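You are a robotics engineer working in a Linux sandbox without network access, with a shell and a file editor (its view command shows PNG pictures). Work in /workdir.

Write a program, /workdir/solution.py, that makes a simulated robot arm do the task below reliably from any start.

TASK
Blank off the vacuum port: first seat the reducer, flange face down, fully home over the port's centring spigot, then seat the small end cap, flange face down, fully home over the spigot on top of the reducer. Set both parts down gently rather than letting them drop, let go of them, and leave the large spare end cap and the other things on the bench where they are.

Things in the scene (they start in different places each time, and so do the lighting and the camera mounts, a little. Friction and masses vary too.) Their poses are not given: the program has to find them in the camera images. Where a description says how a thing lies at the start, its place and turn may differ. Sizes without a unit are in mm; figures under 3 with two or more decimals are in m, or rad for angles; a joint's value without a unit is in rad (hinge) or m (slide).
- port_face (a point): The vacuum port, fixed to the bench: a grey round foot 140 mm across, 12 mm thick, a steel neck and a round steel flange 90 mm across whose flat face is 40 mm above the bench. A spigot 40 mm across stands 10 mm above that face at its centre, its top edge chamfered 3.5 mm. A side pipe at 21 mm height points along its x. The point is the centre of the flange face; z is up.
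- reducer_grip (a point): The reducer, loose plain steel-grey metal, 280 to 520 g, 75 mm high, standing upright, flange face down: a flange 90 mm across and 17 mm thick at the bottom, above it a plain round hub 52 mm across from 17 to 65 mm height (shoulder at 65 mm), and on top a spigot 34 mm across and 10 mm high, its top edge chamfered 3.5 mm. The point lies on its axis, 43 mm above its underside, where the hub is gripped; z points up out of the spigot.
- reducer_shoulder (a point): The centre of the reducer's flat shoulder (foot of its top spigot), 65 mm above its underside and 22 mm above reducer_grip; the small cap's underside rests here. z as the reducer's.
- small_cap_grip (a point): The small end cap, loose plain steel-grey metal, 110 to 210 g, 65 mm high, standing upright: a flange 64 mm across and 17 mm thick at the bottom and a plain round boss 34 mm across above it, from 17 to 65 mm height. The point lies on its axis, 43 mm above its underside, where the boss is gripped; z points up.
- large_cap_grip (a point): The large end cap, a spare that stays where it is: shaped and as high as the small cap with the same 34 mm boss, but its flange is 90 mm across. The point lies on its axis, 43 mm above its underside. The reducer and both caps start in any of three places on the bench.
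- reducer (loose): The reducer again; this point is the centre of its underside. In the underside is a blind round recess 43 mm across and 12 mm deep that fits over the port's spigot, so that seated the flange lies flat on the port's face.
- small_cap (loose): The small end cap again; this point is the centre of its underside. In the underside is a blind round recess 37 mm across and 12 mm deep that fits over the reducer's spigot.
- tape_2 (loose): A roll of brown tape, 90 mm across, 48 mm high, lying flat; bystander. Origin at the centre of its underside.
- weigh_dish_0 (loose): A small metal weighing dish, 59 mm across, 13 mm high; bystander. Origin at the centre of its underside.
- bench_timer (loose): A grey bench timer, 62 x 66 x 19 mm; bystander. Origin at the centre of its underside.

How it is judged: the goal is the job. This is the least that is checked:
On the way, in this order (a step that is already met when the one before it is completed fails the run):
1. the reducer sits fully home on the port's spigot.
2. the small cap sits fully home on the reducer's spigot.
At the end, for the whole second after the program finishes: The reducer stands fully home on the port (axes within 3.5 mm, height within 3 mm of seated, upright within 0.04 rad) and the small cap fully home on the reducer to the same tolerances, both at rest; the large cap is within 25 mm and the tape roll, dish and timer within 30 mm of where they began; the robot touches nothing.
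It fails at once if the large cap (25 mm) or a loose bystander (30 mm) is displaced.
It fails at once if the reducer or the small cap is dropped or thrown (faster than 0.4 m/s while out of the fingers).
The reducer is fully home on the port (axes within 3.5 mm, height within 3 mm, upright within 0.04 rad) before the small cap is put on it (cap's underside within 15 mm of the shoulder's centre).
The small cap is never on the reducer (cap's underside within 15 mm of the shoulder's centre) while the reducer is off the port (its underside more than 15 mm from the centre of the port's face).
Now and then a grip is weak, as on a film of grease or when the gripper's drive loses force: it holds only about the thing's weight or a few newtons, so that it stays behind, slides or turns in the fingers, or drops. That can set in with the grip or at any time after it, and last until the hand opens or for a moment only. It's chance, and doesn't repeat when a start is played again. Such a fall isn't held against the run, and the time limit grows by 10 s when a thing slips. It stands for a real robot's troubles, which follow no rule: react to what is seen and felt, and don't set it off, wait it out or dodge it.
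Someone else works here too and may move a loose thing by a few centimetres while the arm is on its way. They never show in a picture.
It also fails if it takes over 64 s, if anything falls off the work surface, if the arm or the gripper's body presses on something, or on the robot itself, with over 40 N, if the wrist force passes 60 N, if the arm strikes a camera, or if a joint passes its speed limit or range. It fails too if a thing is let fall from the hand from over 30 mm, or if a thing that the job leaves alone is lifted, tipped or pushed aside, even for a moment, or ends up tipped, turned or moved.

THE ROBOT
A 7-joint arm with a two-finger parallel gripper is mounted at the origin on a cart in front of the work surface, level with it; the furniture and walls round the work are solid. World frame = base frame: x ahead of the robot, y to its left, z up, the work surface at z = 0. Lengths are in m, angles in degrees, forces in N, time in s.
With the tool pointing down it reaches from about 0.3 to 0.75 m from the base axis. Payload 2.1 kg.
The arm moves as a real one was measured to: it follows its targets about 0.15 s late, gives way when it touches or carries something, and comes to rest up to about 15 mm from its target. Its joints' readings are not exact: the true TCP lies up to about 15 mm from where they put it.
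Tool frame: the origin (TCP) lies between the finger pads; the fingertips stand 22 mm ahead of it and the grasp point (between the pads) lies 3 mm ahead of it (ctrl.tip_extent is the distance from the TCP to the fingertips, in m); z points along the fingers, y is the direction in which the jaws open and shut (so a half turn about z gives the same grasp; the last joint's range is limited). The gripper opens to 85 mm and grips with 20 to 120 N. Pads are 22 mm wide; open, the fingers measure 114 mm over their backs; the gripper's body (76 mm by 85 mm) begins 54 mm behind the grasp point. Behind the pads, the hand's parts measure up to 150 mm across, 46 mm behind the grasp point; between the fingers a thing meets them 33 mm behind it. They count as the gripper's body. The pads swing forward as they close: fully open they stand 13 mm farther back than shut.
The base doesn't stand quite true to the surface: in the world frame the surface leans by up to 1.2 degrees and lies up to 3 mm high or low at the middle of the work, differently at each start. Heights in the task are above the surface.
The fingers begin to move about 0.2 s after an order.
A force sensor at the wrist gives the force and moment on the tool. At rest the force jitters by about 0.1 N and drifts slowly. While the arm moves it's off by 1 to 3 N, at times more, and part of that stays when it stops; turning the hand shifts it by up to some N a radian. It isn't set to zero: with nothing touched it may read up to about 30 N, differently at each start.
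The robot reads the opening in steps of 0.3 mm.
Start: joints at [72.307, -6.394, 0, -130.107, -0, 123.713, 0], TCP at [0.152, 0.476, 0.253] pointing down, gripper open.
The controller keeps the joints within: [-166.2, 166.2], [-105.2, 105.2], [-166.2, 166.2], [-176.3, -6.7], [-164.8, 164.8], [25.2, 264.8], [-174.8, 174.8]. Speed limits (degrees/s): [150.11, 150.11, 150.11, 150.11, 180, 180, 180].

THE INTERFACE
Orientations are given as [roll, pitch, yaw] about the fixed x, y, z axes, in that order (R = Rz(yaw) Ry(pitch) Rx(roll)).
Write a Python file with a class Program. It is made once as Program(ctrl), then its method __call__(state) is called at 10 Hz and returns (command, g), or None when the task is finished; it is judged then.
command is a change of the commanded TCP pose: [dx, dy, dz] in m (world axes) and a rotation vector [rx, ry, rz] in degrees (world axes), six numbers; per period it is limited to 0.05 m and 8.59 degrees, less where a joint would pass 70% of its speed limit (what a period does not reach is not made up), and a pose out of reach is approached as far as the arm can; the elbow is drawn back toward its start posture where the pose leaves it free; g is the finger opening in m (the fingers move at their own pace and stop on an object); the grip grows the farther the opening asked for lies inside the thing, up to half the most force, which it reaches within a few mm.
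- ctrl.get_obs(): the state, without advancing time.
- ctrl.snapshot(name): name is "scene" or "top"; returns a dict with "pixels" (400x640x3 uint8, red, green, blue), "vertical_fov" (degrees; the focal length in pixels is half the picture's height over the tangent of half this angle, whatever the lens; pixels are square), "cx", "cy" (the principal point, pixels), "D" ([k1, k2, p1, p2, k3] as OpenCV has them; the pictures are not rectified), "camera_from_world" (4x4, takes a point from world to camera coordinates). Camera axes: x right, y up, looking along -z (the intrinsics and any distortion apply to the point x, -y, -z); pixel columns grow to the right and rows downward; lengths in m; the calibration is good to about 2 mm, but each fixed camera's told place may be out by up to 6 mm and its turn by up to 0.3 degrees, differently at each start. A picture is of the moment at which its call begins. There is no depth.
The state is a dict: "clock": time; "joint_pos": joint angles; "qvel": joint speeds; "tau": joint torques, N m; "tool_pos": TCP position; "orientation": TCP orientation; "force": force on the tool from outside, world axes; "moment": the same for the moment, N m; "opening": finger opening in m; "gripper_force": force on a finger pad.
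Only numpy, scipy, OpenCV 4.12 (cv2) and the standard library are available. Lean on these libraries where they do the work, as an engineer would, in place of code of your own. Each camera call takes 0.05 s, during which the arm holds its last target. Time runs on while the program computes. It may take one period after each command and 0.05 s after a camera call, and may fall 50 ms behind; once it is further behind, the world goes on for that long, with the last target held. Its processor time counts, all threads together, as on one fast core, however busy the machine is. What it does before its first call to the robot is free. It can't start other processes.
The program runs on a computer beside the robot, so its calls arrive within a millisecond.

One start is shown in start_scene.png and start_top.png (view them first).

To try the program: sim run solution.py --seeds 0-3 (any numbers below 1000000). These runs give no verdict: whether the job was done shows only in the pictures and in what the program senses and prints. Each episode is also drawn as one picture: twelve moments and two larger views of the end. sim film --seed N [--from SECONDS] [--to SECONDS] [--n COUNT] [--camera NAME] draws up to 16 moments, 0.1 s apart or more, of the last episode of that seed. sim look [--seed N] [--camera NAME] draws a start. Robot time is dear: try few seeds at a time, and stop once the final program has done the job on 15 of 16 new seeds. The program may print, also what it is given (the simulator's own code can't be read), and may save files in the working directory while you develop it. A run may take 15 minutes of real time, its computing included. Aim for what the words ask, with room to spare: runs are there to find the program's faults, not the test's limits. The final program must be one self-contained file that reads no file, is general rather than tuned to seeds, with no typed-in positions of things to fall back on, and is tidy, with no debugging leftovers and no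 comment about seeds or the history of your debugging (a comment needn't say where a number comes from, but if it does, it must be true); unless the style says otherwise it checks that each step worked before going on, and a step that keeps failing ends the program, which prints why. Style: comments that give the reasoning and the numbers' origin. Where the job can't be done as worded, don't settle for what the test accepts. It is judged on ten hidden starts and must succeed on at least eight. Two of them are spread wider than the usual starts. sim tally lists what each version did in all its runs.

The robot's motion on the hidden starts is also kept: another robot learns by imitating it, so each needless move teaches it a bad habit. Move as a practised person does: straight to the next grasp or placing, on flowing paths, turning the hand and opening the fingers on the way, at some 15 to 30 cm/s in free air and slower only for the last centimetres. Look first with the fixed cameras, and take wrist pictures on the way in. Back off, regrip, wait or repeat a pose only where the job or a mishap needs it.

View /workdir/start_scene.png

View /workdir/start_top.png

```bash
cd /workdir; ls -la; sim --help; sim run --help; sim look --help; sim film --help; nproc; python3 -c "import cv2,scipy,numpy;print(cv2.__version__,scipy.__version__,numpy.__version__)"; pip list 2>/dev/null
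```

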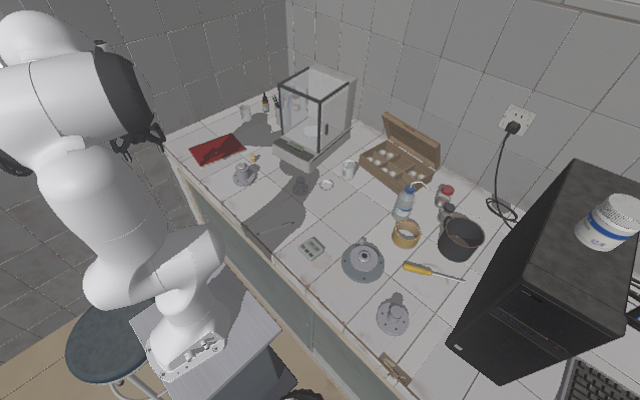

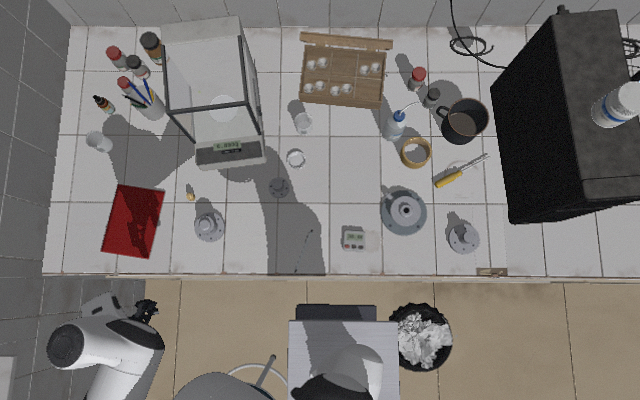

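```text
total 800
drwxr-xr-x  3 agent agent   4096 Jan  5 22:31 .
drwxr-xr-x 23 root  root    4096 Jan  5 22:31 ..
drwxr-xr-x  2 agent agent   4096 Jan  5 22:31 pics
-rw-r--r--  1 agent agent 370094 Jan  1  1970 start_scene.png
-rw-r--r--  1 agent agent 431073 Jan  1  1970 start_top.png
usage: sim [-h] {run,look,film,tally} ...

positional arguments:
  {run,look,film,tally}

options:
  -h, --help            show this help message and exit
usage: sim run [-h] [--seeds SEEDS] [--film] program

positional arguments:
  program

options:
  -h, --help     show this help message and exit
  --seeds SEEDS
  --film
usage: sim look [-h] [--seed SEED] [--camera CAMERA]

options:
  -h, --help       show this help message and exit
  --seed SEED
  --camera CAMERA
usage: sim film [-h] [--seed SEED] [--from START] [--to STOP] [--n N]
                [--camera CAMERA]

options:
  -h, --help       show this help message and exit
  --seed SEED
  --from START
  --to STOP
  --n N
  --camera CAMERA
4
4.12.0 1.16.1 2.3.5
```

```bash
cd /workdir; for s in 0 1 2 3; do sim look --seed $s; done; sim look --seed 1 --camera top; ls -la pics; sim tally
```

```text
picture: /workdir/pics/look_1.png
picture: /workdir/pics/look_2.png
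picture: /workdir/pics/look_3.png
picture: /workdir/pics/look_4.png
picture: /workdir/pics/look_5.png
total 1948
drwxr-xr-x 2 agent agent   4096 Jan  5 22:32 .
drwxr-xr-x 3 agent agent   4096 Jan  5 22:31 ..
-rw-r--r-- 1 agent agent 373018 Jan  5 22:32 look_1.png
-rw-r--r-- 1 agent agent 386467 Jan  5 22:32 look_2.png
-rw-r--r-- 1 agent agent 392651 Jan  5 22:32 look_3.png
-rw-r--r-- 1 agent agent 388202 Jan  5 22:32 look_4.png
-rw-r--r-- 1 agent agent 435103 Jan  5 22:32 look_5.png
no runs yet
```

```bash
cd /workdir; for s in 0 2 3 4 5; do sim look --seed $s --camera top; done; python3 -c "
import cv2,numpy as np
r=lambda i:cv2.imread(f'pics/look_{i}.png')
cv2.imwrite('a.png',np.vstack([np.hstack([r(1),r(2)]),np.hstack([r(3),r(4)])]))
cv2.imwrite('b.png',np.vstack([np.hstack([r(6),r(5)]),np.hstack([r(7),r(8)]),np.hstack([r(9),r(10)])]))"
```

View /workdir/a.png

View /workdir/b.png

```text
picture: /workdir/pics/look_6.png
picture: /workdir/pics/look_7.png
picture: /workdir/pics/look_8.png
picture: /workdir/pics/look_9.png
picture: /workdir/pics/look_10.png
```

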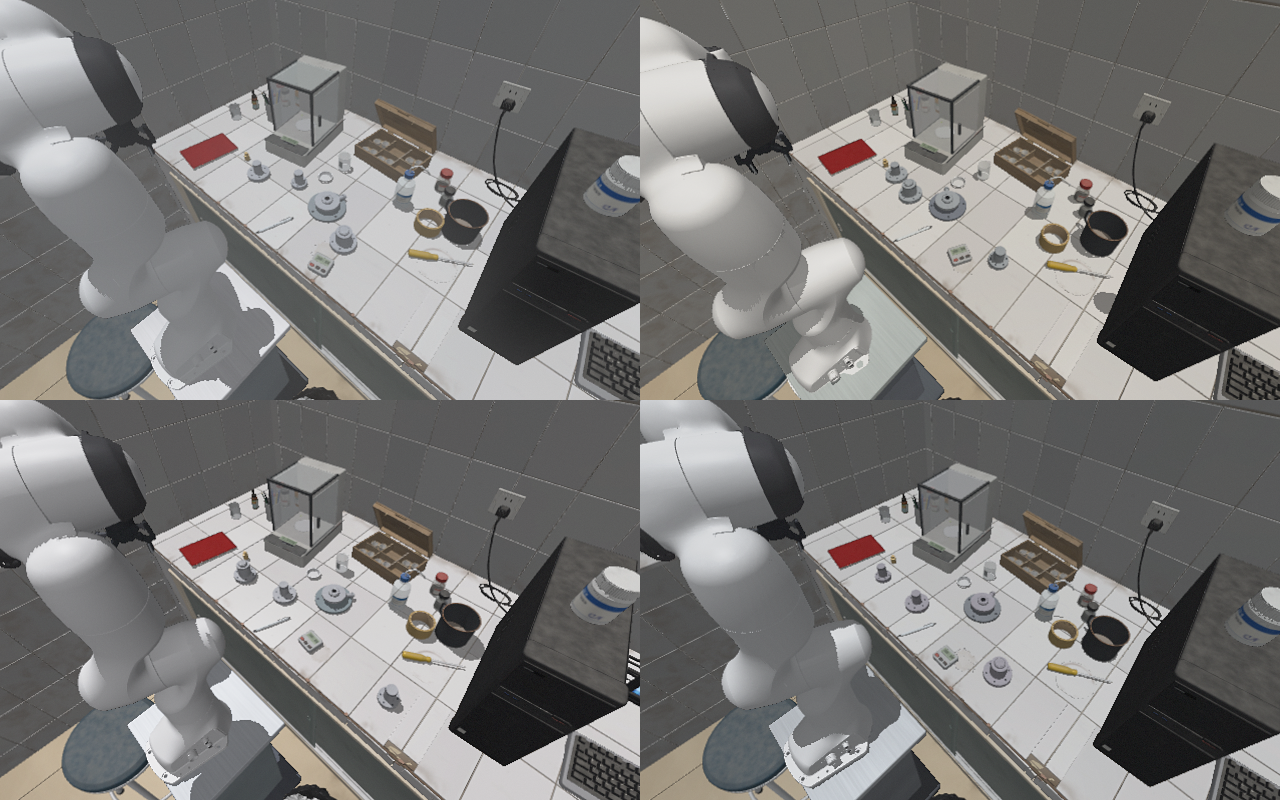

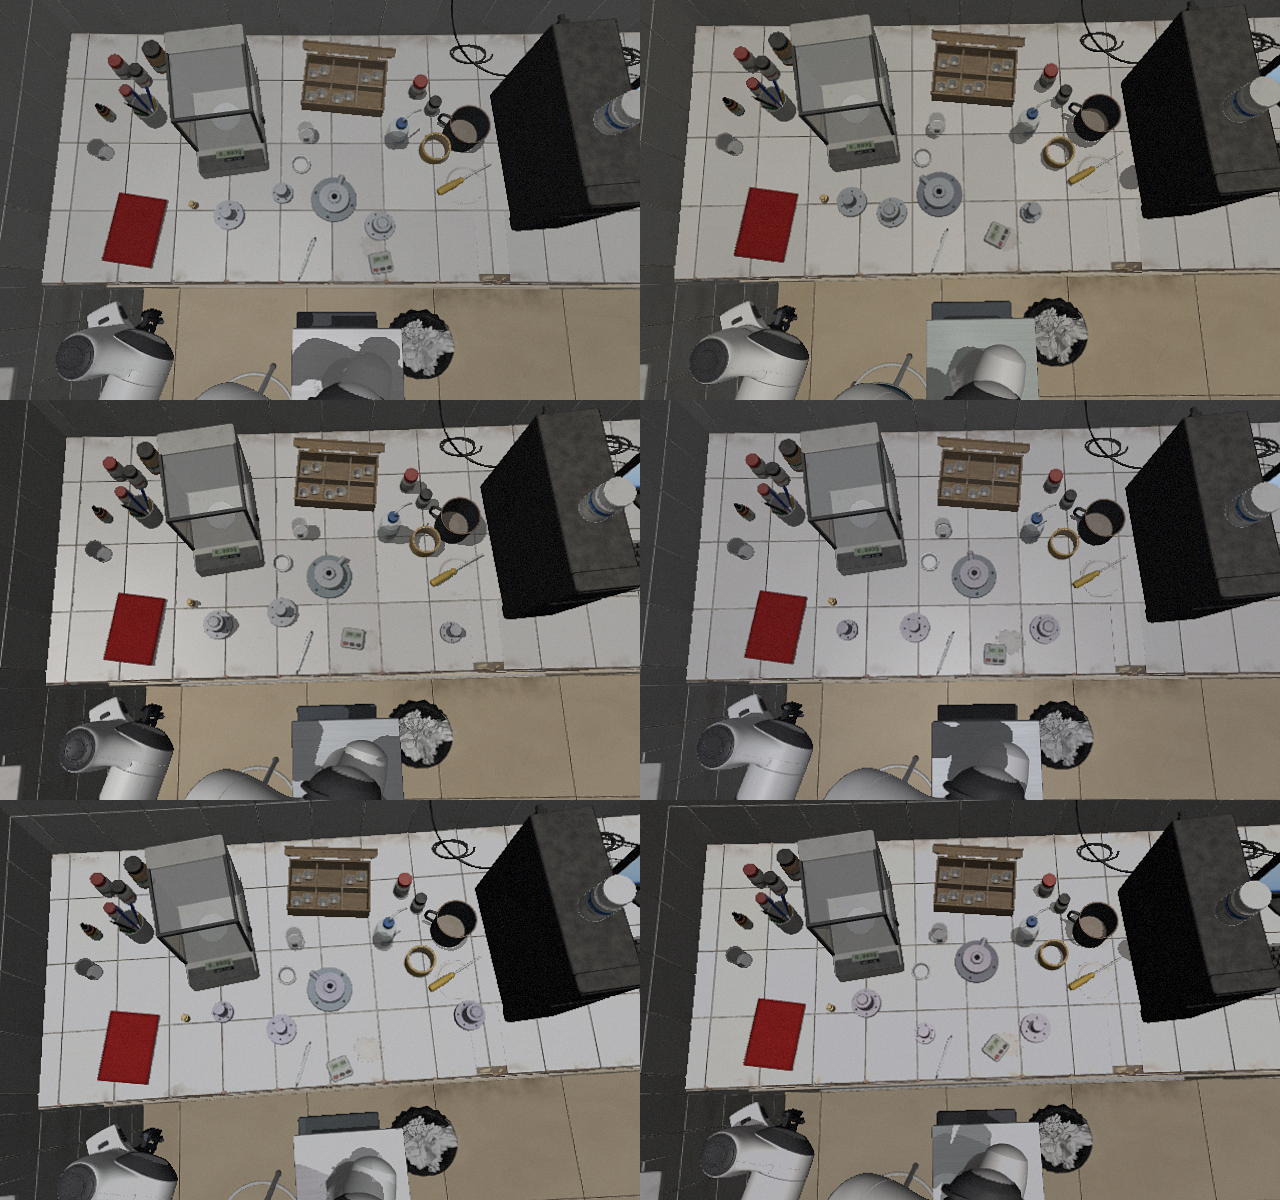

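```bash
cd /workdir; mkdir -p data; cat > grab.py <<'E'
import numpy as np, pickle, os, time
class Program:
    def __init__(s, ctrl): s.c=ctrl
    def __call__(s, st):
        d={'st':st,'top':[s.c.snapshot('top') for _ in range(2)],'scene':[s.c.snapshot('scene') for _ in range(2)]}
        n='data/s_%d.pkl'%time.time_ns()
        pickle.dump(d,open(n,'wb')); print(n, s.c.tip_extent)
        return None
E
time sim run grab.py --seeds 0-3; ls data; python3 -c "
import pickle,glob,numpy as np
np.set_printoptions(precision=4,suppress=True)
for f in sorted(glob.glob('data/*'))[:2]:
  d=pickle.load(open(f,'rb'));print(d['st'])
  for c in ['top','scene']:
    s=d[c][0];print({k:v for k,v in s.items() if k!='pixels'},np.linalg.inv(s['camera_from_world'])[:3,3], (s['pixels']*1.-d[c][1]['pixels']).std())
"
```

```text
seed 0: ran (1.5 s)
  peaks (forces smoothed over 0.04 s; joint_speed as a share of its limit): {'wrist_N': 0.05, 'joint_speed': 0.0}
  printed:
    data/s_1799188543664516460.pkl 0.022
seed 1: ran (1.5 s)
  peaks (forces smoothed over 0.04 s; joint_speed as a share of its limit): {'wrist_N': 0.06, 'joint_speed': 0.0}
  printed:
    data/s_1799188543162558869.pkl 0.022
seed 2: ran (1.5 s)
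  peaks (forces smoothed over 0.04 s; joint_speed as a share of its limit): {'wrist_N': 0.06, 'joint_speed': 0.0}
  printed:
    data/s_1799188542790808274.pkl 0.022
seed 3: ran (1.5 s)
  peaks (forces smoothed over 0.04 s; joint_speed as a share of its limit): {'wrist_N': 0.06, 'joint_speed': 0.0}
  printed:
    data/s_1799188543440805926.pkl 0.022
4 run
s_1799188542790808274.pkl
s_1799188543162558869.pkl
s_1799188543440805926.pkl
s_1799188543664516460.pkl
{'clock': 0.0, 'joint_pos': array([  72.3075,   -6.0873,    0.0004, -130.0682,   -0.0001,  123.7216,
          0.    ]), 'qvel': array([ 0.0247,  0.0564,  0.0421, -0.0421,  0.042 , -0.0101,  0.0105]), 'tau': array([ -0.0714, -28.4331,  -0.168 ,  23.4082,   0.6674,   2.5344,
        -0.1001]), 'tool_pos': array([0.1519, 0.4762, 0.251 ]), 'orientation': array([179.9998,   0.2594,  72.308 ]), 'force': array([-0.193 , -1.7248, -6.9653]), 'moment': array([ 0.0572,  0.102 , -0.0282]), 'gripper_force': 0.0, 'opening': 0.085428}
{'vertical_fov': 48.18805185313779, 'cx': 316.9678339616576, 'cy': 199.8367984882361, 'D': array([0.0424, 0.    , 0.    , 0.    , 0.    ]), 'camera_from_world': array([[-0.0289, -0.9993, -0.0225,  0.0887],
       [ 0.9792, -0.0328,  0.2   , -0.5061],
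       [-0.2006, -0.0162,  0.9795, -1.3026],
       [ 0.    ,  0.    ,  0.    ,  1.    ]])} [0.2369 0.0509 1.3791] 3.7187569327281227
{'vertical_fov': 67.48213849746614, 'cx': 314.96141896331653, 'cy': 198.19850678700368, 'D': array([0.0047, 0.    , 0.    , 0.    , 0.    ]), 'camera_from_world': array([[ 0.676 , -0.7369, -0.0066, -0.2977],
       [ 0.5472,  0.496 ,  0.6742, -0.3446],
       [-0.4936, -0.4594,  0.7385, -0.8247],
       [ 0.    ,  0.    ,  0.    ,  1.    ]])} [-0.0172 -0.4273  0.8394] 1.4319005653884926
{'clock': 0.0, 'joint_pos': array([  72.3073,   -6.0851,    0.0039, -130.0681,    0.    ,  123.7221,
         -0.0001]), 'qvel': array([-0.0517,  0.0051,  0.0488,  0.0528,  0.0355,  0.0302,  0.019 ]), 'tau': array([ -0.4872, -27.8659,  -0.5567,  23.6568,   0.7043,   2.5949,
        -0.0435]), 'tool_pos': array([0.1519, 0.4763, 0.2509]), 'orientation': array([179.9996,   0.2609,  72.3112]), 'force': array([ 0.6921, -4.6829, -2.0891]), 'moment': array([-0.0504,  0.0078, -0.0511]), 'gripper_force': 0.0, 'opening': 0.085428}
{'vertical_fov': 48.18805185313779, 'cx': 316.9678339616576, 'cy': 199.8367984882361, 'D': array([0.0424, 0.    , 0.    , 0.    , 0.    ]), 'camera_from_world': array([[-0.0189, -0.9998,  0.0048,  0.0778],
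       [ 0.9867, -0.0179,  0.1618, -0.4922],
       [-0.1617,  0.0078,  0.9868, -1.2936],
       [ 0.    ,  0.    ,  0.    ,  1.    ]])} [0.2779 0.079  1.3559] 3.6845222680544345
{'vertical_fov': 67.48213849746614, 'cx': 314.96141896331653, 'cy': 198.19850678700368, 'D': array([0.0047, 0.    , 0.    , 0.    , 0.    ]), 'camera_from_world': array([[ 0.6714, -0.741 , -0.0136, -0.2957],
       [ 0.5598,  0.4951,  0.6644, -0.3812],
       [-0.4856, -0.4537,  0.7472, -0.8058],
       [ 0.    ,  0.    ,  0.    ,  1.    ]])} [ 0.0207 -0.396   0.8514] 1.4580781098745852

real	0m10.603s
user	0m0.050s
sys	0m0.027s
```

```bash
cd /workdir; i=0; for f in 1799188543664516460 1799188543162558869 1799188542790808274 1799188543440805926; do mv data/s_$f.pkl data/start_$i.pkl; i=$((i+1)); done
sim run grab.py --seeds 4-23 > out.txt; python3 - <<'E'
import re,os
t=open('out.txt').read()
for s,f in re.findall(r'seed (\d+):.*?(data/s_\d+\.pkl)',t,re.S): os.rename(f,f'data/start_{s}.pkl')
E
cat > cam.py <<'E'
import numpy as np, cv2, pickle
np.set_printoptions(precision=4,suppress=True,linewidth=170)
def proj(s,P):
    T=s['camera_from_world'];q=P@T[:3,:3].T+T[:3,3]
    x=q[...,0]/-q[...,2];y=q[...,1]/q[...,2];r=x*x+y*y;k=1+s['D'][0]*r
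    f=200/np.tan(np.radians(s['vertical_fov']/2))
    return np.stack([s['cx']+f*x*k,s['cy']+f*y*k],-1)
def ortho(s,z,x0=.2,x1=.8,y0=-.5,y1=.6,res=.001):
    X,Y=np.meshgrid(np.arange(x1,x0,-res),np.arange(y1,y0,-res),indexing='ij')
    uv=proj(s,np.stack([X,Y,X*0+z],-1)).astype('f')
    return cv2.remap(s['pixels'][...,::-1],uv[...,0],uv[...,1],cv2.INTER_CUBIC)
load=lambda i:pickle.load(open(f'data/start_{i}.pkl','rb'))
E
python3 -c "
from cam import *
cv2.imwrite('a.png',np.vstack([np.hstack([ortho(load(j*4+i)['top'][0],.017,x0=.22,x1=.72,res=.0025) for i in range(4)]) for j in range(6)]))
d=load(5)
a=cv2.resize(d['top'][0]['pixels'][130:270,200:420,::-1],None,fx=6,fy=6,interpolation=cv2.INTER_NEAREST)
b=cv2.resize(d['scene'][0]['pixels'][150:290,200:420,::-1],None,fx=6,fy=6,interpolation=cv2.INTER_NEAREST)
cv2.imwrite('b.png',np.vstack([a,b]))
"
```

View /workdir/a.png

View /workdir/b.png

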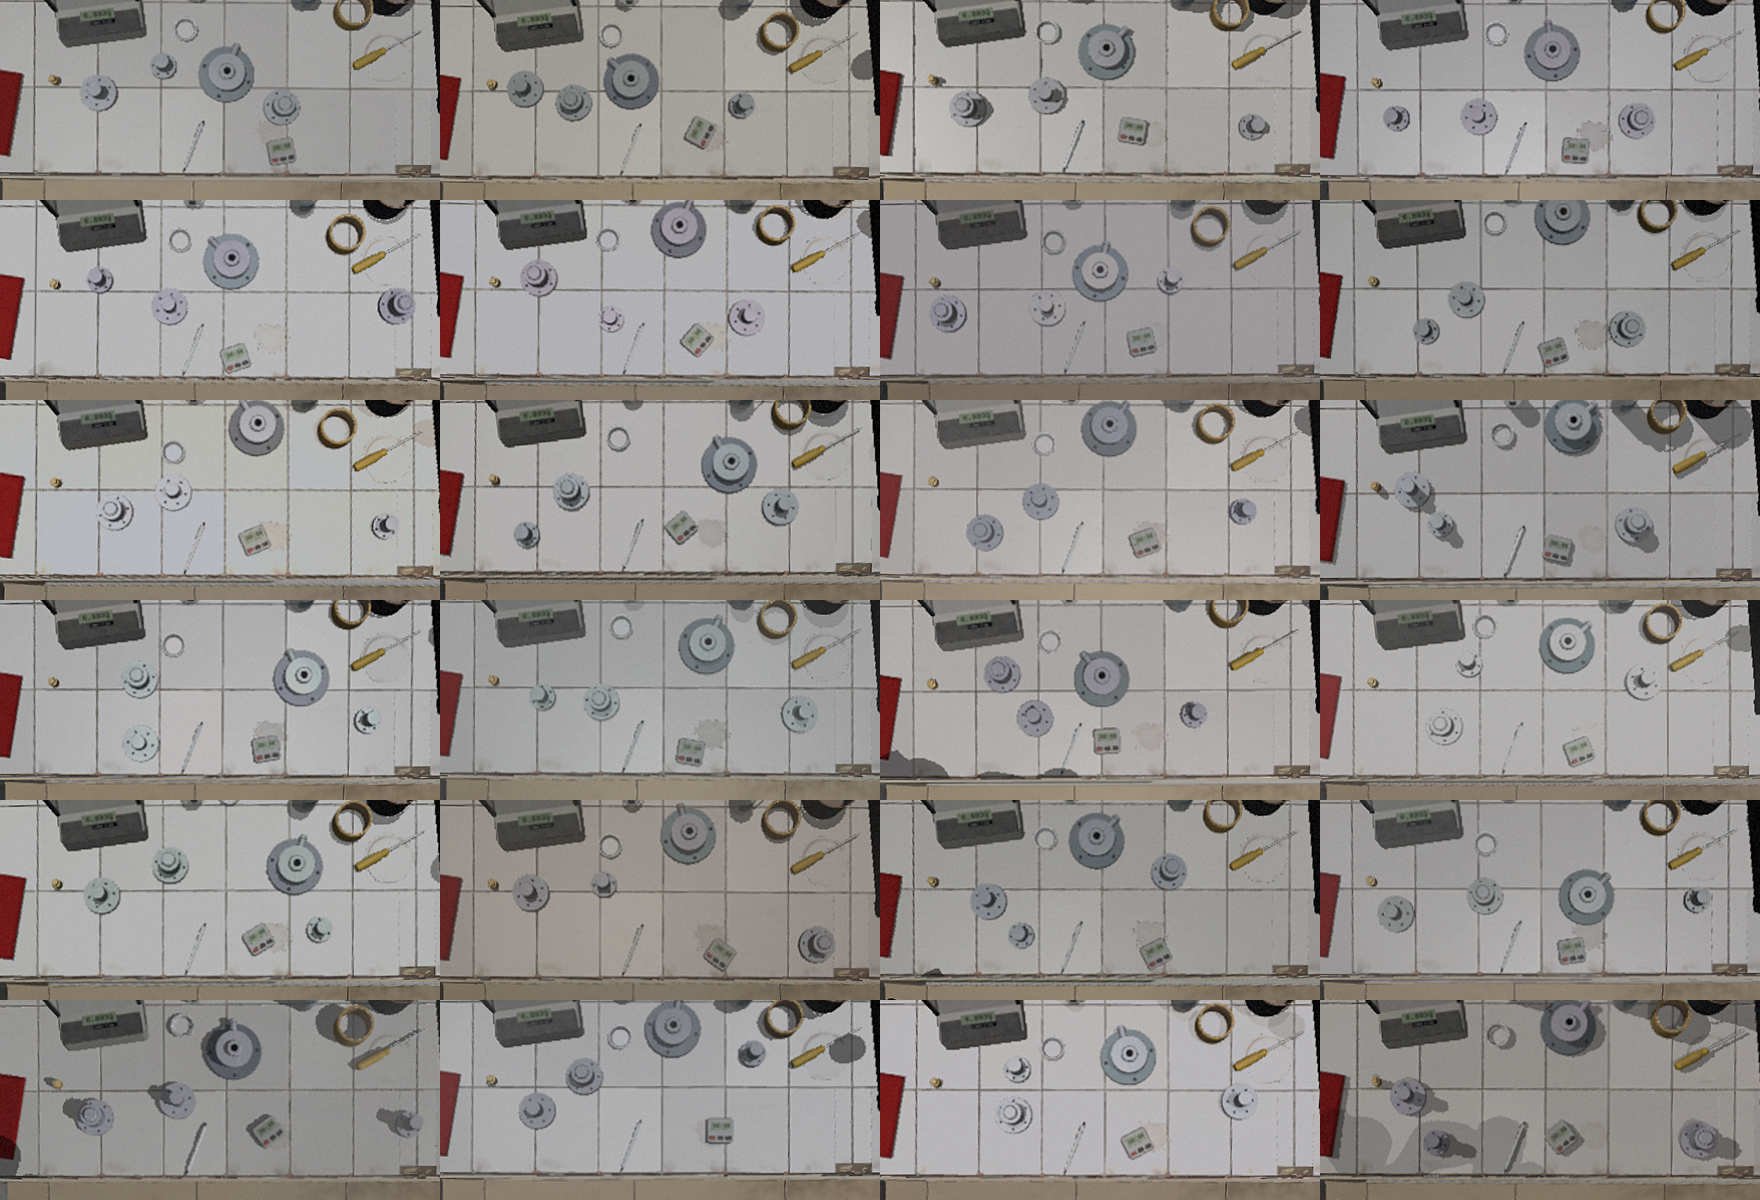

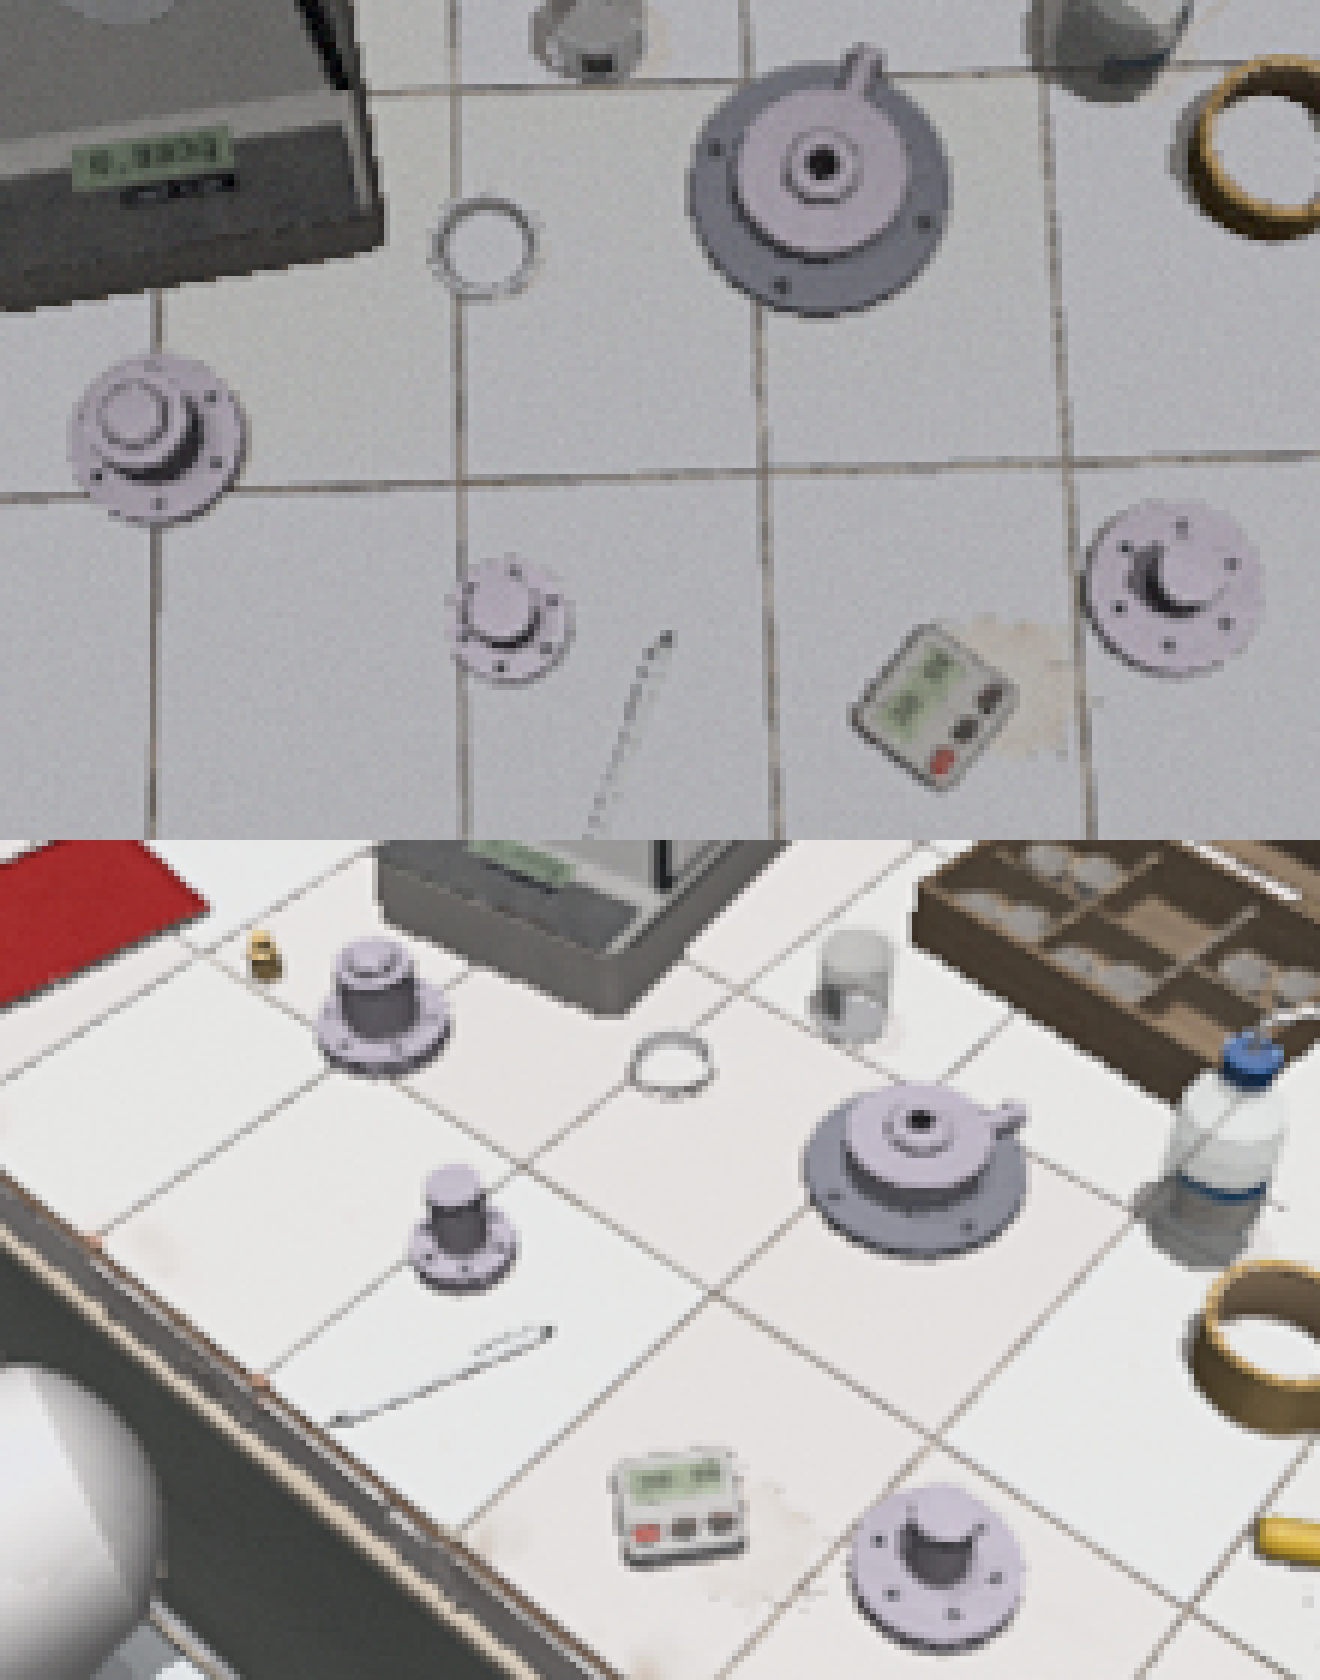

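```bash
cd /workdir; cat > vis.py <<'E'
import numpy as np, cv2, itertools
from scipy.spatial.transform import Rotation as Rot
UP=np.array([0,0,1.])
SHAPES={'port':[(.070,0,.012),(.045,.028,.040),(.020,.040,.048),(.009,.050,.050)],
 'reducer':[(.045,0,.017),(.026,.017,.065),(.017,.065,.073)],
 'small cap':[(.032,0,.017),(.017,.017,.065)],
 'large cap':[(.045,0,.017),(.017,.017,.065)]}
class View:
    def __init__(s,shot):
        s.img=shot['pixels'];T=np.asarray(shot['camera_from_world'])
        s.R=np.diag([1.,-1,-1])@T[:3,:3];s.eye=-T[:3,:3].T@T[:3,3]
        s.f=s.img.shape[0]/2/np.tan(np.radians(shot['vertical_fov'])/2);s.c=np.array([shot['cx'],shot['cy']]);s.D=shot['D']
        im=cv2.GaussianBlur(np.log(s.img.astype('f')+20),(0,0),.6)
        gx=cv2.Scharr(im,-1,1,0,scale=1/32);gy=cv2.Scharr(im,-1,0,1,scale=1/32)
        m=np.ones((1,3),'f')/3
        xx,yy,xy=[cv2.transform(a,m) for a in(gx*gx,gy*gy,gx*gy)]
        e=xx+yy+1e-9;g=np.sqrt(e)
        k=g/(g+.04)/e
        s.edges=cv2.merge([(xx-yy)*k,2*xy*k])
    def project(s,P):
        q=(P-s.eye)@s.R.T;p=q[...,:2]/q[...,2:];r=(p*p).sum(-1,keepdims=True)
        return s.c+s.f*p*(1+s.D[0]*r)
def outline(shape,base,eye,step=.004):
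    e=eye-base;az=np.arctan2(e[1],e[0]);P=[];T=[]
    for r,z0,z1 in shape:
        n=int(2*np.pi*r/step);a=az+np.arange(n)*2*np.pi/n
        ring=np.c_[r*np.cos(a),r*np.sin(a),0*a];t=np.c_[-np.sin(a),np.cos(a),0*a]
        P.append(ring+z1*UP);T.append(t)
        lean=np.hypot(*e[:2])/np.linalg.norm(e)
        f=np.cos(a-az)*(z1-z0)*lean>.004
        P.append(ring[f]+z0*UP);T.append(t[f])
        m=int((z1-z0)*lean/step*1.5)
        for sg in(-1,1):
            z=z0+(np.arange(m)+.5)/max(m,1)*(z1-z0)
            P.append(np.c_[0*z-sg*r*np.sin(az),0*z+sg*r*np.cos(az),z]);T.append(np.tile(UP,(m,1)))
    P=np.vstack(P);T=np.vstack(T);d=e-P;d=d[:,:2]/d[:,2:];ok=np.ones(len(P),bool)
    near=-(P[:,:2]*d).sum(1)/((d*d).sum(1)+1e-12)
    for r,z0,z1 in shape:
        h=np.clip(near,np.maximum(z0-P[:,2],0),z1-P[:,2])
        ok&=~((z1>P[:,2]+1e-6)&(np.linalg.norm(P[:,:2]+h[:,None]*d,axis=1)<r-3e-4))
    return P[ok]+base,T[ok]
def template(v,P,T):
    uv=v.project(P);t=v.project(P+1e-3*T)-uv;a=2*np.arctan2(t[:,0],-t[:,1])
    return uv,np.c_[np.cos(a),np.sin(a)]
def scores(field,uv,w,sh):
    m=sh.astype('f')[:,None]+uv.astype('f')[None]
    return cv2.remap(field,m,None,cv2.INTER_LINEAR).reshape(len(sh),-1)@w.astype('f').ravel()/len(uv)
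XS=np.arange(.25,.7899,.0045);YS=np.arange(-.54,.5399,.0045)
def score_map(v,name):
    G=np.stack(np.meshgrid(XS,YS,[0.],indexing='ij'),-1)[:,:,0];px=v.project(G+.03*UP);out=np.zeros(G.shape[:2],'f');n=30
    for i in range(0,len(XS),n):
        for j in range(0,len(YS),n):
            b=G[i+n//2,j+n//2];uv,w=template(v,*outline(SHAPES[name],b,v.eye,.007))
            out[i:i+n,j:j+n]=scores(v.edges,uv,w,px[i:i+n,j:j+n].reshape(-1,2)-px[i+n//2,j+n//2]).reshape(n,n)
    return out
def grid(r,st):
    a=np.arange(-r,r+1e-6,st);return np.stack(np.meshgrid(a,a),-1).reshape(-1,2)
def fit(v,name,base,r=5):
    base=base.copy()
    for rr,st in((r,.7),(.75,.125)):
        uv,w=template(v,*outline(SHAPES[name],base,v.eye,.003));g=grid(rr,st);s=scores(v.edges,uv,w,g);k=s.argmax()
        c=base+.03*UP;J=(v.project(c+1e-3*np.eye(3)[:2])-v.project(c)).T/1e-3
        base[:2]+=np.linalg.solve(J,g[k])
    return base,s[k]
def cands(vs,name,n=4):
    K=cv2.getStructuringElement(cv2.MORPH_ELLIPSE,(11,11))
    m=score_map(vs[0],name)+cv2.dilate(score_map(vs[1],name),K);out=[]
    for _ in range(n):
        i,j=np.unravel_index(m.argmax(),m.shape);cv2.circle(m,(int(j),int(i)),12,-1,-1)
        b=np.array([XS[i],YS[j],0]);out.append([fit(vs[0],name,b,2),fit(vs[1],name,b,7)])
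    return out
if __name__=='__main__':
    from cam import *;import time
    cv2.setNumThreads(1)
    for i in range(24):
        d=load(i);t=time.time();vs=[View(d[c][0]) for c in('top','scene')];t1=time.time()-t
        for n in SHAPES:
            c=cands(vs,n);print(i,n.ljust(10),c[0][0][0][:2],((c[0][1][0]-c[0][0][0])[:2]*1e3).round(1),' | '.join('%.2f %.2f (%.2f %.2f)'%(a[1],b[1],*a[0][:2]) for a,b in c))
    print(t1,time.time()-t)
E
python3 vis.py
```

```text
0 port       [0.5359 0.0346] [-1.2  2. ] 0.57 0.51 (0.54 0.03) | 0.26 0.28 (0.68 -0.27) | 0.31 0.19 (0.75 -0.38) | 0.20 0.17 (0.45 -0.10)
0 reducer    [ 0.4508 -0.0992] [-0.9 -6.7] 0.39 0.44 (0.45 -0.10) | 0.41 0.33 (0.69 -0.28) | 0.42 0.28 (0.54 0.03) | 0.30 0.33 (0.49 0.35)
0 small cap  [0.5583 0.195 ] [-4.   0.6] 0.40 0.46 (0.56 0.19) | 0.40 0.31 (0.64 0.14) | 0.32 0.38 (0.48 0.34) | 0.36 0.31 (0.46 -0.11)
0 large cap  [0.5426 0.0353] [-13.6  -8.5] 0.53 0.33 (0.54 0.04) | 0.38 0.46 (0.49 0.36) | 0.39 0.37 (0.45 -0.10) | 0.42 0.33 (0.71 -0.29)
1 port       [0.5187 0.1229] [ 4.9 -9.8] 0.64 0.56 (0.52 0.12) | 0.30 0.31 (0.63 -0.24) | 0.36 0.27 (0.73 -0.34) | 0.28 0.18 (0.77 -0.40)
1 reducer    [ 0.6295 -0.2344] [ 14.2 -18.7] 0.49 0.42 (0.63 -0.23) | 0.43 0.48 (0.46 0.27) | 0.44 0.31 (0.52 0.12) | 0.37 0.29 (0.50 0.39)
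1 small cap  [ 0.4582 -0.1554] [ 6.6 -6.6] 0.45 0.52 (0.46 -0.16) | 0.36 0.38 (0.51 0.40) | 0.43 0.26 (0.63 0.17) | 0.39 0.30 (0.47 0.27)
1 large cap  [ 0.6291 -0.2351] [ 11.1 -18.2] 0.53 0.38 (0.63 -0.24) | 0.49 0.43 (0.46 0.27) | 0.45 0.52 (0.50 0.39) | 0.55 0.39 (0.52 0.12)
2 port       [0.5916 0.0339] [-8.2  6.3] 0.57 0.51 (0.59 0.03) | 0.27 0.29 (0.68 -0.26) | 0.31 0.18 (0.75 -0.38) | 0.19 0.19 (0.44 0.37)
2 reducer    [0.4499 0.384 ] [-14.5 -11.2] 0.39 0.35 (0.45 0.38) | 0.41 0.34 (0.69 -0.27) | 0.39 0.30 (0.60 0.04) | 0.31 0.34 (0.48 0.18)
2 small cap  [ 0.4045 -0.3311] [-10.3   2.2] 0.51 0.48 (0.40 -0.33) | 0.44 0.30 (0.64 0.18) | 0.39 0.30 (0.59 0.03) | 0.27 0.40 (0.47 0.16)
2 large cap  [0.4789 0.1864] [-4.2  2.5] 0.37 0.46 (0.48 0.19) | 0.49 0.35 (0.60 0.04) | 0.50 0.33 (0.69 -0.27) | 0.45 0.31 (0.45 0.38)
3 port       [0.5902 0.0207] [-1.1  5. ] 0.62 0.58 (0.59 0.02) | 0.31 0.27 (0.68 -0.25) | 0.33 0.24 (0.75 -0.38) | 0.26 0.30 (0.43 0.20)
3 reducer    [ 0.4193 -0.1885] [-1.3 -1.6] 0.47 0.56 (0.42 -0.19) | 0.42 0.43 (0.68 -0.26) | 0.40 0.31 (0.60 0.02) | 0.29 0.32 (0.43 0.21)
3 small cap  [0.4273 0.411 ] [-4.2  0.7] 0.53 0.59 (0.43 0.41) | 0.38 0.38 (0.42 -0.19) | 0.40 0.29 (0.59 0.02) | 0.41 0.23 (0.68 -0.25)
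3 large cap  [0.4297 0.2012] [-2.   4.4] 0.40 0.58 (0.43 0.20) | 0.52 0.46 (0.42 -0.19) | 0.47 0.38 (0.60 0.02) | 0.48 0.34 (0.68 -0.26)
4 port       [0.5682 0.0231] [ 4.  -0.4] 0.56 0.50 (0.57 0.02) | 0.36 0.32 (0.62 -0.25) | 0.35 0.25 (0.74 -0.38) | 0.18 0.26 (0.45 0.17)
4 reducer    [ 0.4538 -0.3927] [10.7 -1.7] 0.53 0.53 (0.45 -0.39) | 0.48 0.38 (0.63 -0.26) | 0.38 0.30 (0.58 0.02) | 0.28 0.28 (0.71 -0.37)
4 small cap  [ 0.46  -0.401] [16.6  8. ] 0.49 0.42 (0.46 -0.40) | 0.44 0.49 (0.52 0.35) | 0.47 0.26 (0.63 -0.24) | 0.46 0.29 (0.62 0.15)
4 large cap  [ 0.6312 -0.2598] [ 4.7 -0.9] 0.53 0.41 (0.63 -0.26) | 0.49 0.44 (0.45 -0.39) | 0.39 0.52 (0.45 0.18) | 0.51 0.34 (0.58 0.02)
5 port       [0.6475 0.0041] [ 0.4 -1.9] 0.64 0.55 (0.65 0.00) | 0.34 0.30 (0.64 -0.22) | 0.35 0.24 (0.74 -0.37) | 0.24 0.26 (0.43 -0.16)
5 reducer    [0.5294 0.353 ] [-1.7  5.2] 0.43 0.50 (0.53 0.35) | 0.49 0.39 (0.65 -0.23) | 0.44 0.31 (0.66 0.00) | 0.33 0.34 (0.43 -0.17)
5 small cap  [0.4244 0.17  ] [0.7 4.8] 0.33 0.50 (0.42 0.17) | 0.40 0.31 (0.62 0.18) | 0.48 0.21 (0.65 -0.23) | 0.40 0.34 (0.53 0.36)
5 large cap  [ 0.4238 -0.1683] [ 6. -1.] 0.42 0.52 (0.42 -0.17) | 0.54 0.38 (0.65 0.00) | 0.53 0.37 (0.65 -0.23) | 0.44 0.39 (0.53 0.36)
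6 port       [0.5384 0.0506] [6.2 7.9] 0.60 0.54 (0.54 0.05) | 0.35 0.32 (0.64 -0.21) | 0.27 0.31 (0.43 0.43) | 0.29 0.25 (0.73 -0.35)
6 reducer    [0.4405 0.4314] [ 2. 11.] 0.47 0.47 (0.44 0.43) | 0.50 0.37 (0.64 -0.22) | 0.43 0.28 (0.54 0.05) | 0.29 0.25 (0.73 -0.37)
6 small cap  [ 0.5142 -0.1222] [10.5  2.6] 0.30 0.49 (0.51 -0.12) | 0.44 0.34 (0.44 0.44) | 0.44 0.21 (0.65 -0.22) | 0.44 0.24 (0.61 0.17)
6 large cap  [ 0.6494 -0.2212] [-0.8  4.5] 0.52 0.36 (0.65 -0.22) | 0.57 0.36 (0.54 0.05) | 0.48 0.41 (0.44 0.43) | 0.35 0.46 (0.45 0.19)
7 port       [ 0.6802 -0.0044] [-4.8 -0.9] 0.59 0.54 (0.68 -0.00) | 0.31 0.28 (0.68 -0.24) | 0.33 0.23 (0.76 -0.37) | 0.21 0.26 (0.47 0.23)
7 reducer    [ 0.399  -0.1651] [-7.  -6.8] 0.49 0.50 (0.40 -0.17) | 0.46 0.41 (0.69 -0.24) | 0.41 0.29 (0.69 -0.01) | 0.34 0.31 (0.47 0.24)
7 small cap  [0.393  0.3347] [-1.4  5.1] 0.40 0.57 (0.39 0.33) | 0.44 0.35 (0.40 -0.17) | 0.45 0.29 (0.66 0.16) | 0.28 0.36 (0.46 0.23)
7 large cap  [0.469 0.236] [0.8 1.2] 0.43 0.59 (0.47 0.24) | 0.53 0.42 (0.40 -0.17) | 0.50 0.37 (0.68 -0.24) | 0.47 0.31 (0.69 -0.01)
8 port       [ 0.6528 -0.0402] [8.3 0.8] 0.66 0.56 (0.65 -0.04) | 0.34 0.30 (0.64 -0.23) | 0.33 0.25 (0.75 -0.38) | 0.20 0.24 (0.43 0.31)
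8 reducer    [ 0.6448 -0.2364] [10.7 -1.1] 0.51 0.38 (0.64 -0.24) | 0.47 0.33 (0.66 -0.04) | 0.40 0.42 (0.44 0.31) | 0.27 0.29 (0.49 0.17)
8 small cap  [ 0.4065 -0.3639] [7.8 1.8] 0.44 0.48 (0.41 -0.36) | 0.46 0.24 (0.65 -0.24) | 0.42 0.33 (0.44 0.32) | 0.41 0.33 (0.65 -0.04)
8 large cap  [ 0.6585 -0.0429] [18.5 15.3] 0.56 0.41 (0.66 -0.04) | 0.56 0.36 (0.64 -0.24) | 0.35 0.45 (0.49 0.16) | 0.40 0.33 (0.44 0.31)
9 port       [ 0.5594 -0.1222] [-5.4  1. ] 0.63 0.57 (0.56 -0.12) | 0.34 0.25 (0.73 -0.36) | 0.28 0.30 (0.68 -0.26) | 0.22 0.27 (0.49 0.27)
9 reducer    [0.484 0.272] [-0.5  6.4] 0.41 0.46 (0.48 0.27) | 0.47 0.34 (0.57 -0.13) | 0.43 0.36 (0.69 -0.27) | 0.36 0.33 (0.46 -0.25)
9 small cap  [0.3846 0.3878] [-9.5  1.5] 0.49 0.49 (0.38 0.39) | 0.55 0.29 (0.62 0.15) | 0.37 0.43 (0.45 -0.24) | 0.37 0.33 (0.49 0.28)
9 large cap  [ 0.5673 -0.1266] [ 6.2 15.8] 0.57 0.39 (0.57 -0.13) | 0.45 0.49 (0.46 -0.25) | 0.46 0.39 (0.49 0.28) | 0.47 0.34 (0.69 -0.27)
10 port       [0.6502 0.0285] [6.7 1.3] 0.60 0.49 (0.65 0.03) | 0.34 0.26 (0.65 -0.22) | 0.32 0.23 (0.75 -0.37) | 0.21 0.23 (0.39 0.33)
10 reducer    [0.3871 0.3383] [ 9.7 10.2] 0.42 0.52 (0.39 0.34) | 0.47 0.37 (0.65 -0.22) | 0.38 0.26 (0.66 0.03) | 0.33 0.23 (0.73 -0.35)
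10 small cap  [ 0.4418 -0.3093] [4.9 1.7] 0.46 0.48 (0.44 -0.31) | 0.46 0.19 (0.66 -0.23) | 0.32 0.30 (0.39 0.35) | 0.22 0.33 (0.46 0.19)
10 large cap  [0.465  0.2002] [9.3 6.4] 0.46 0.53 (0.46 0.20) | 0.50 0.40 (0.39 0.34) | 0.51 0.32 (0.66 -0.23) | 0.46 0.30 (0.66 0.03)
11 port       [ 0.6579 -0.0304] [ 2.1 -3.9] 0.55 0.47 (0.66 -0.03) | 0.32 0.33 (0.67 -0.25) | 0.28 0.17 (0.75 -0.37) | 0.10 0.24 (0.72 -0.27)
11 reducer    [ 0.6708 -0.033 ] [ 9.3 12.6] 0.43 0.36 (0.67 -0.03) | 0.39 0.30 (0.41 -0.19) | 0.38 0.33 (0.68 -0.26) | 0.28 0.25 (0.72 -0.37)
11 small cap  [0.6285 0.14  ] [-2.6 -7.4] 0.44 0.31 (0.63 0.14) | 0.41 0.34 (0.66 -0.04) | 0.31 0.36 (0.40 0.29) | 0.38 0.26 (0.75 -0.17)
11 large cap  [ 0.669  -0.0322] [16.5 12.7] 0.49 0.33 (0.67 -0.03) | 0.43 0.33 (0.68 -0.26) | 0.38 0.25 (0.41 -0.18) | 0.30 0.31 (0.72 -0.37)
12 port       [ 0.5252 -0.1526] [ 1.4 -6.5] 0.62 0.56 (0.53 -0.15) | 0.27 0.21 (0.76 -0.37) | 0.22 0.31 (0.36 0.25) | 0.25 0.26 (0.68 -0.26)
12 reducer    [0.5208 0.2546] [ 0.8 -8.8] 0.39 0.45 (0.52 0.25) | 0.43 0.37 (0.69 -0.27) | 0.46 0.32 (0.53 -0.16) | 0.28 0.32 (0.74 -0.36)
12 small cap  [ 0.4228 -0.3185] [ 1.  -6.3] 0.43 0.50 (0.42 -0.32) | 0.41 0.31 (0.52 -0.14) | 0.38 0.26 (0.53 0.26) | 0.42 0.25 (0.76 -0.17)
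12 large cap  [ 0.5291 -0.157 ] [13.1  4.9] 0.56 0.44 (0.53 -0.16) | 0.37 0.51 (0.36 0.25) | 0.44 0.35 (0.71 -0.28) | 0.39 0.33 (0.53 0.25)
13 port       [ 0.6066 -0.0657] [-3.  -0.6] 0.61 0.52 (0.61 -0.07) | 0.31 0.29 (0.66 -0.23) | 0.32 0.24 (0.72 -0.36) | 0.24 0.21 (0.43 -0.30)
13 reducer    [0.4615 0.1956] [0.8 3.3] 0.39 0.46 (0.46 0.20) | 0.44 0.31 (0.61 -0.07) | 0.44 0.38 (0.67 -0.24) | 0.32 0.32 (0.43 -0.30)
13 small cap  [0.4774 0.3469] [-2.6 -0.2] 0.34 0.43 (0.48 0.35) | 0.43 0.30 (0.65 0.15) | 0.37 0.29 (0.61 -0.06) | 0.30 0.39 (0.43 -0.29)
13 large cap  [ 0.6146 -0.0686] [0.2 8.5] 0.54 0.38 (0.61 -0.07) | 0.40 0.46 (0.43 -0.30) | 0.48 0.34 (0.67 -0.24) | 0.40 0.38 (0.46 0.20)
14 port       [0.525  0.0468] [-0.2 -2.1] 0.63 0.54 (0.52 0.05) | 0.29 0.27 (0.42 0.21) | 0.24 0.24 (0.53 0.29) | 0.24 0.22 (0.69 -0.25)
14 reducer    [0.5385 0.2957] [ 0.2 -0.6] 0.47 0.46 (0.54 0.30) | 0.40 0.29 (0.53 0.05) | 0.38 0.30 (0.70 -0.27) | 0.35 0.31 (0.43 0.22)
14 small cap  [ 0.435  -0.1865] [0.8 1.3] 0.49 0.48 (0.43 -0.19) | 0.40 0.30 (0.55 0.30) | 0.32 0.25 (0.52 0.04) | 0.32 0.24 (0.74 0.13)
14 large cap  [0.4244 0.2136] [ 2.8 -0.8] 0.44 0.53 (0.42 0.21) | 0.53 0.34 (0.53 0.05) | 0.46 0.36 (0.53 0.29) | 0.43 0.28 (0.70 -0.27)
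15 port       [ 0.6082 -0.0166] [-0.3 -8.7] 0.66 0.52 (0.61 -0.02) | 0.31 0.36 (0.65 -0.24) | 0.28 0.21 (0.75 -0.37) | 0.21 0.33 (0.40 0.29)
15 reducer    [ 0.6515 -0.2404] [  1.8 -19.4] 0.42 0.40 (0.65 -0.24) | 0.36 0.47 (0.41 0.29) | 0.45 0.33 (0.62 -0.02) | 0.29 0.26 (0.72 -0.36)
15 small cap  [0.5617 0.2299] [ 1.6 -7.7] 0.31 0.50 (0.56 0.23) | 0.39 0.33 (0.61 -0.01) | 0.44 0.24 (0.65 -0.24) | 0.34 0.31 (0.65 0.19)
15 large cap  [ 0.613 -0.018] [6.5 1.4] 0.55 0.39 (0.61 -0.02) | 0.47 0.36 (0.66 -0.24) | 0.35 0.51 (0.52 -0.21) | 0.37 0.40 (0.40 0.29)
16 port       [ 0.5549 -0.1357] [8.5 9.2] 0.63 0.57 (0.55 -0.14) | 0.33 0.33 (0.65 -0.26) | 0.32 0.24 (0.73 -0.35) | 0.23 0.24 (0.56 0.18)
16 reducer    [0.5572 0.1721] [ 8.5 12.5] 0.45 0.49 (0.56 0.17) | 0.47 0.40 (0.66 -0.27) | 0.46 0.30 (0.56 -0.14) | 0.34 0.34 (0.48 0.35)
16 small cap  [ 0.3992 -0.1995] [ 6.  10.9] 0.39 0.53 (0.40 -0.20) | 0.41 0.32 (0.55 -0.13) | 0.40 0.35 (0.56 0.18) | 0.32 0.35 (0.47 0.34)
16 large cap  [ 0.5621 -0.1416] [11.8 20.1] 0.54 0.43 (0.56 -0.14) | 0.52 0.37 (0.66 -0.27) | 0.44 0.39 (0.56 0.17) | 0.41 0.50 (0.48 0.34)
17 port       [ 0.6325 -0.0201] [8.8 3.5] 0.56 0.53 (0.63 -0.02) | 0.33 0.32 (0.66 -0.24) | 0.25 0.30 (0.35 -0.33) | 0.25 0.24 (0.71 -0.35)
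17 reducer    [ 0.3629 -0.3416] [ 3.9 -3.4] 0.51 0.53 (0.36 -0.34) | 0.43 0.40 (0.66 -0.24) | 0.40 0.34 (0.64 -0.02) | 0.33 0.36 (0.49 0.38)
17 small cap  [ 0.359  -0.3514] [16.9  6. ] 0.47 0.35 (0.36 -0.35) | 0.35 0.51 (0.51 0.19) | 0.35 0.40 (0.48 0.36) | 0.45 0.23 (0.60 0.17)
17 large cap  [ 0.3585 -0.344 ] [ 8.2 -1.1] 0.51 0.48 (0.36 -0.34) | 0.43 0.53 (0.49 0.38) | 0.48 0.36 (0.64 -0.02) | 0.46 0.35 (0.66 -0.25)
18 port       [0.6205 0.0601] [ 2.9 -6.4] 0.62 0.52 (0.62 0.06) | 0.31 0.29 (0.68 -0.25) | 0.31 0.23 (0.75 -0.37) | 0.19 0.24 (0.46 0.32)
18 reducer    [ 0.5419 -0.1244] [ 2.2 -6. ] 0.44 0.49 (0.54 -0.12) | 0.42 0.36 (0.68 -0.25) | 0.40 0.29 (0.63 0.06) | 0.33 0.30 (0.47 0.33)
18 small cap  [0.383 0.247] [ 1.7 -5.8] 0.48 0.50 (0.38 0.25) | 0.44 0.31 (0.55 -0.13) | 0.29 0.37 (0.46 0.32) | 0.39 0.26 (0.73 -0.15)
18 large cap  [0.4676 0.3266] [ 3.9 -0.9] 0.40 0.50 (0.47 0.33) | 0.49 0.41 (0.54 -0.12) | 0.46 0.35 (0.63 0.06) | 0.49 0.36 (0.68 -0.25)
19 port       [ 0.4788 -0.0657] [-9.2 -8.5] 0.64 0.55 (0.48 -0.07) | 0.29 0.32 (0.67 -0.24) | 0.32 0.25 (0.76 -0.36) | 0.29 0.27 (0.43 0.41)
19 reducer    [0.4774 0.1879] [-6.5 -5.9] 0.38 0.52 (0.48 0.19) | 0.46 0.40 (0.68 -0.25) | 0.45 0.27 (0.48 -0.07) | 0.36 0.31 (0.44 0.41)
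19 small cap  [ 0.4747 -0.3423] [-14.4  -9.8] 0.44 0.52 (0.47 -0.34) | 0.40 0.30 (0.48 -0.06) | 0.37 0.29 (0.61 0.18) | 0.44 0.21 (0.68 -0.23)
19 large cap  [ 0.4837 -0.0686] [-5.2  2.5] 0.59 0.41 (0.48 -0.07) | 0.46 0.55 (0.44 0.41) | 0.52 0.39 (0.68 -0.25) | 0.42 0.41 (0.48 0.19)
20 port       [0.5925 0.0169] [2.4 5. ] 0.60 0.51 (0.59 0.02) | 0.29 0.27 (0.65 -0.28) | 0.25 0.21 (0.75 -0.39) | 0.15 0.21 (0.66 -0.23)
20 reducer    [0.6003 0.0159] [17.3 17.2] 0.42 0.23 (0.60 0.02) | 0.34 0.25 (0.65 -0.28) | 0.30 0.30 (0.42 0.36) | 0.25 0.27 (0.47 0.16)
20 small cap  [ 0.4107 -0.422 ] [2.8 5.5] 0.32 0.38 (0.41 -0.42) | 0.38 0.21 (0.59 0.03) | 0.37 0.22 (0.66 0.15) | 0.25 0.25 (0.47 -0.54)
20 large cap  [0.5992 0.0147] [11.9 17.6] 0.54 0.33 (0.60 0.01) | 0.40 0.27 (0.65 -0.28) | 0.37 0.32 (0.47 0.16) | 0.35 0.27 (0.42 0.36)
21 port       [0.6483 0.0203] [-1.5 -2.2] 0.57 0.53 (0.65 0.02) | 0.29 0.33 (0.66 -0.24) | 0.27 0.27 (0.44 0.35) | 0.27 0.24 (0.73 -0.36)
21 reducer    [0.5305 0.2368] [0.2 5.4] 0.45 0.53 (0.53 0.24) | 0.45 0.37 (0.67 -0.24) | 0.40 0.31 (0.45 0.36) | 0.40 0.29 (0.66 0.02)
21 small cap  [ 0.589 -0.179] [ 0.6 -2.5] 0.47 0.62 (0.59 -0.18) | 0.46 0.34 (0.53 0.25) | 0.45 0.27 (0.62 0.15) | 0.44 0.25 (0.67 -0.24)
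21 large cap  [0.4414 0.3579] [1.8 3.4] 0.46 0.53 (0.44 0.36) | 0.46 0.42 (0.53 0.24) | 0.47 0.35 (0.66 0.02) | 0.46 0.37 (0.67 -0.24)
22 port       [ 0.579  -0.0193] [-5.6  1.2] 0.61 0.51 (0.58 -0.02) | 0.38 0.27 (0.65 -0.22) | 0.34 0.22 (0.75 -0.38) | 0.28 0.30 (0.43 0.26)
22 reducer    [ 0.6573 -0.2297] [-7.8 -0.4] 0.52 0.36 (0.66 -0.23) | 0.43 0.46 (0.43 0.27) | 0.46 0.31 (0.59 -0.02) | 0.30 0.28 (0.54 0.25)
22 small cap  [0.5516 0.2572] [-11.7  -0.5] 0.40 0.43 (0.55 0.26) | 0.45 0.35 (0.44 0.27) | 0.39 0.32 (0.58 -0.03) | 0.44 0.26 (0.60 0.17)
22 large cap  [ 0.6577 -0.2312] [-9.7  1.2] 0.56 0.36 (0.66 -0.23) | 0.56 0.36 (0.58 -0.02) | 0.41 0.45 (0.47 -0.30) | 0.41 0.38 (0.43 0.26)
23 port       [ 0.6559 -0.0193] [0.7 6.5] 0.60 0.52 (0.66 -0.02) | 0.25 0.26 (0.66 -0.26) | 0.31 0.21 (0.76 -0.37) | 0.21 0.28 (0.37 -0.34)
23 reducer    [ 0.3716 -0.3472] [1.  6.1] 0.45 0.47 (0.37 -0.35) | 0.43 0.28 (0.67 -0.02) | 0.36 0.32 (0.67 -0.27) | 0.32 0.24 (0.48 0.38)
23 small cap  [0.3668 0.3101] [-14.  -11.9] 0.34 0.37 (0.37 0.31) | 0.40 0.29 (0.65 -0.03) | 0.37 0.27 (0.63 0.15) | 0.36 0.19 (0.67 -0.25)
23 large cap  [ 0.6644 -0.021 ] [ 7.6 18.7] 0.50 0.37 (0.66 -0.02) | 0.40 0.45 (0.48 0.38) | 0.40 0.37 (0.37 -0.35) | 0.43 0.32 (0.67 -0.27)
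0.03529763221740723 0.8927061557769775
```

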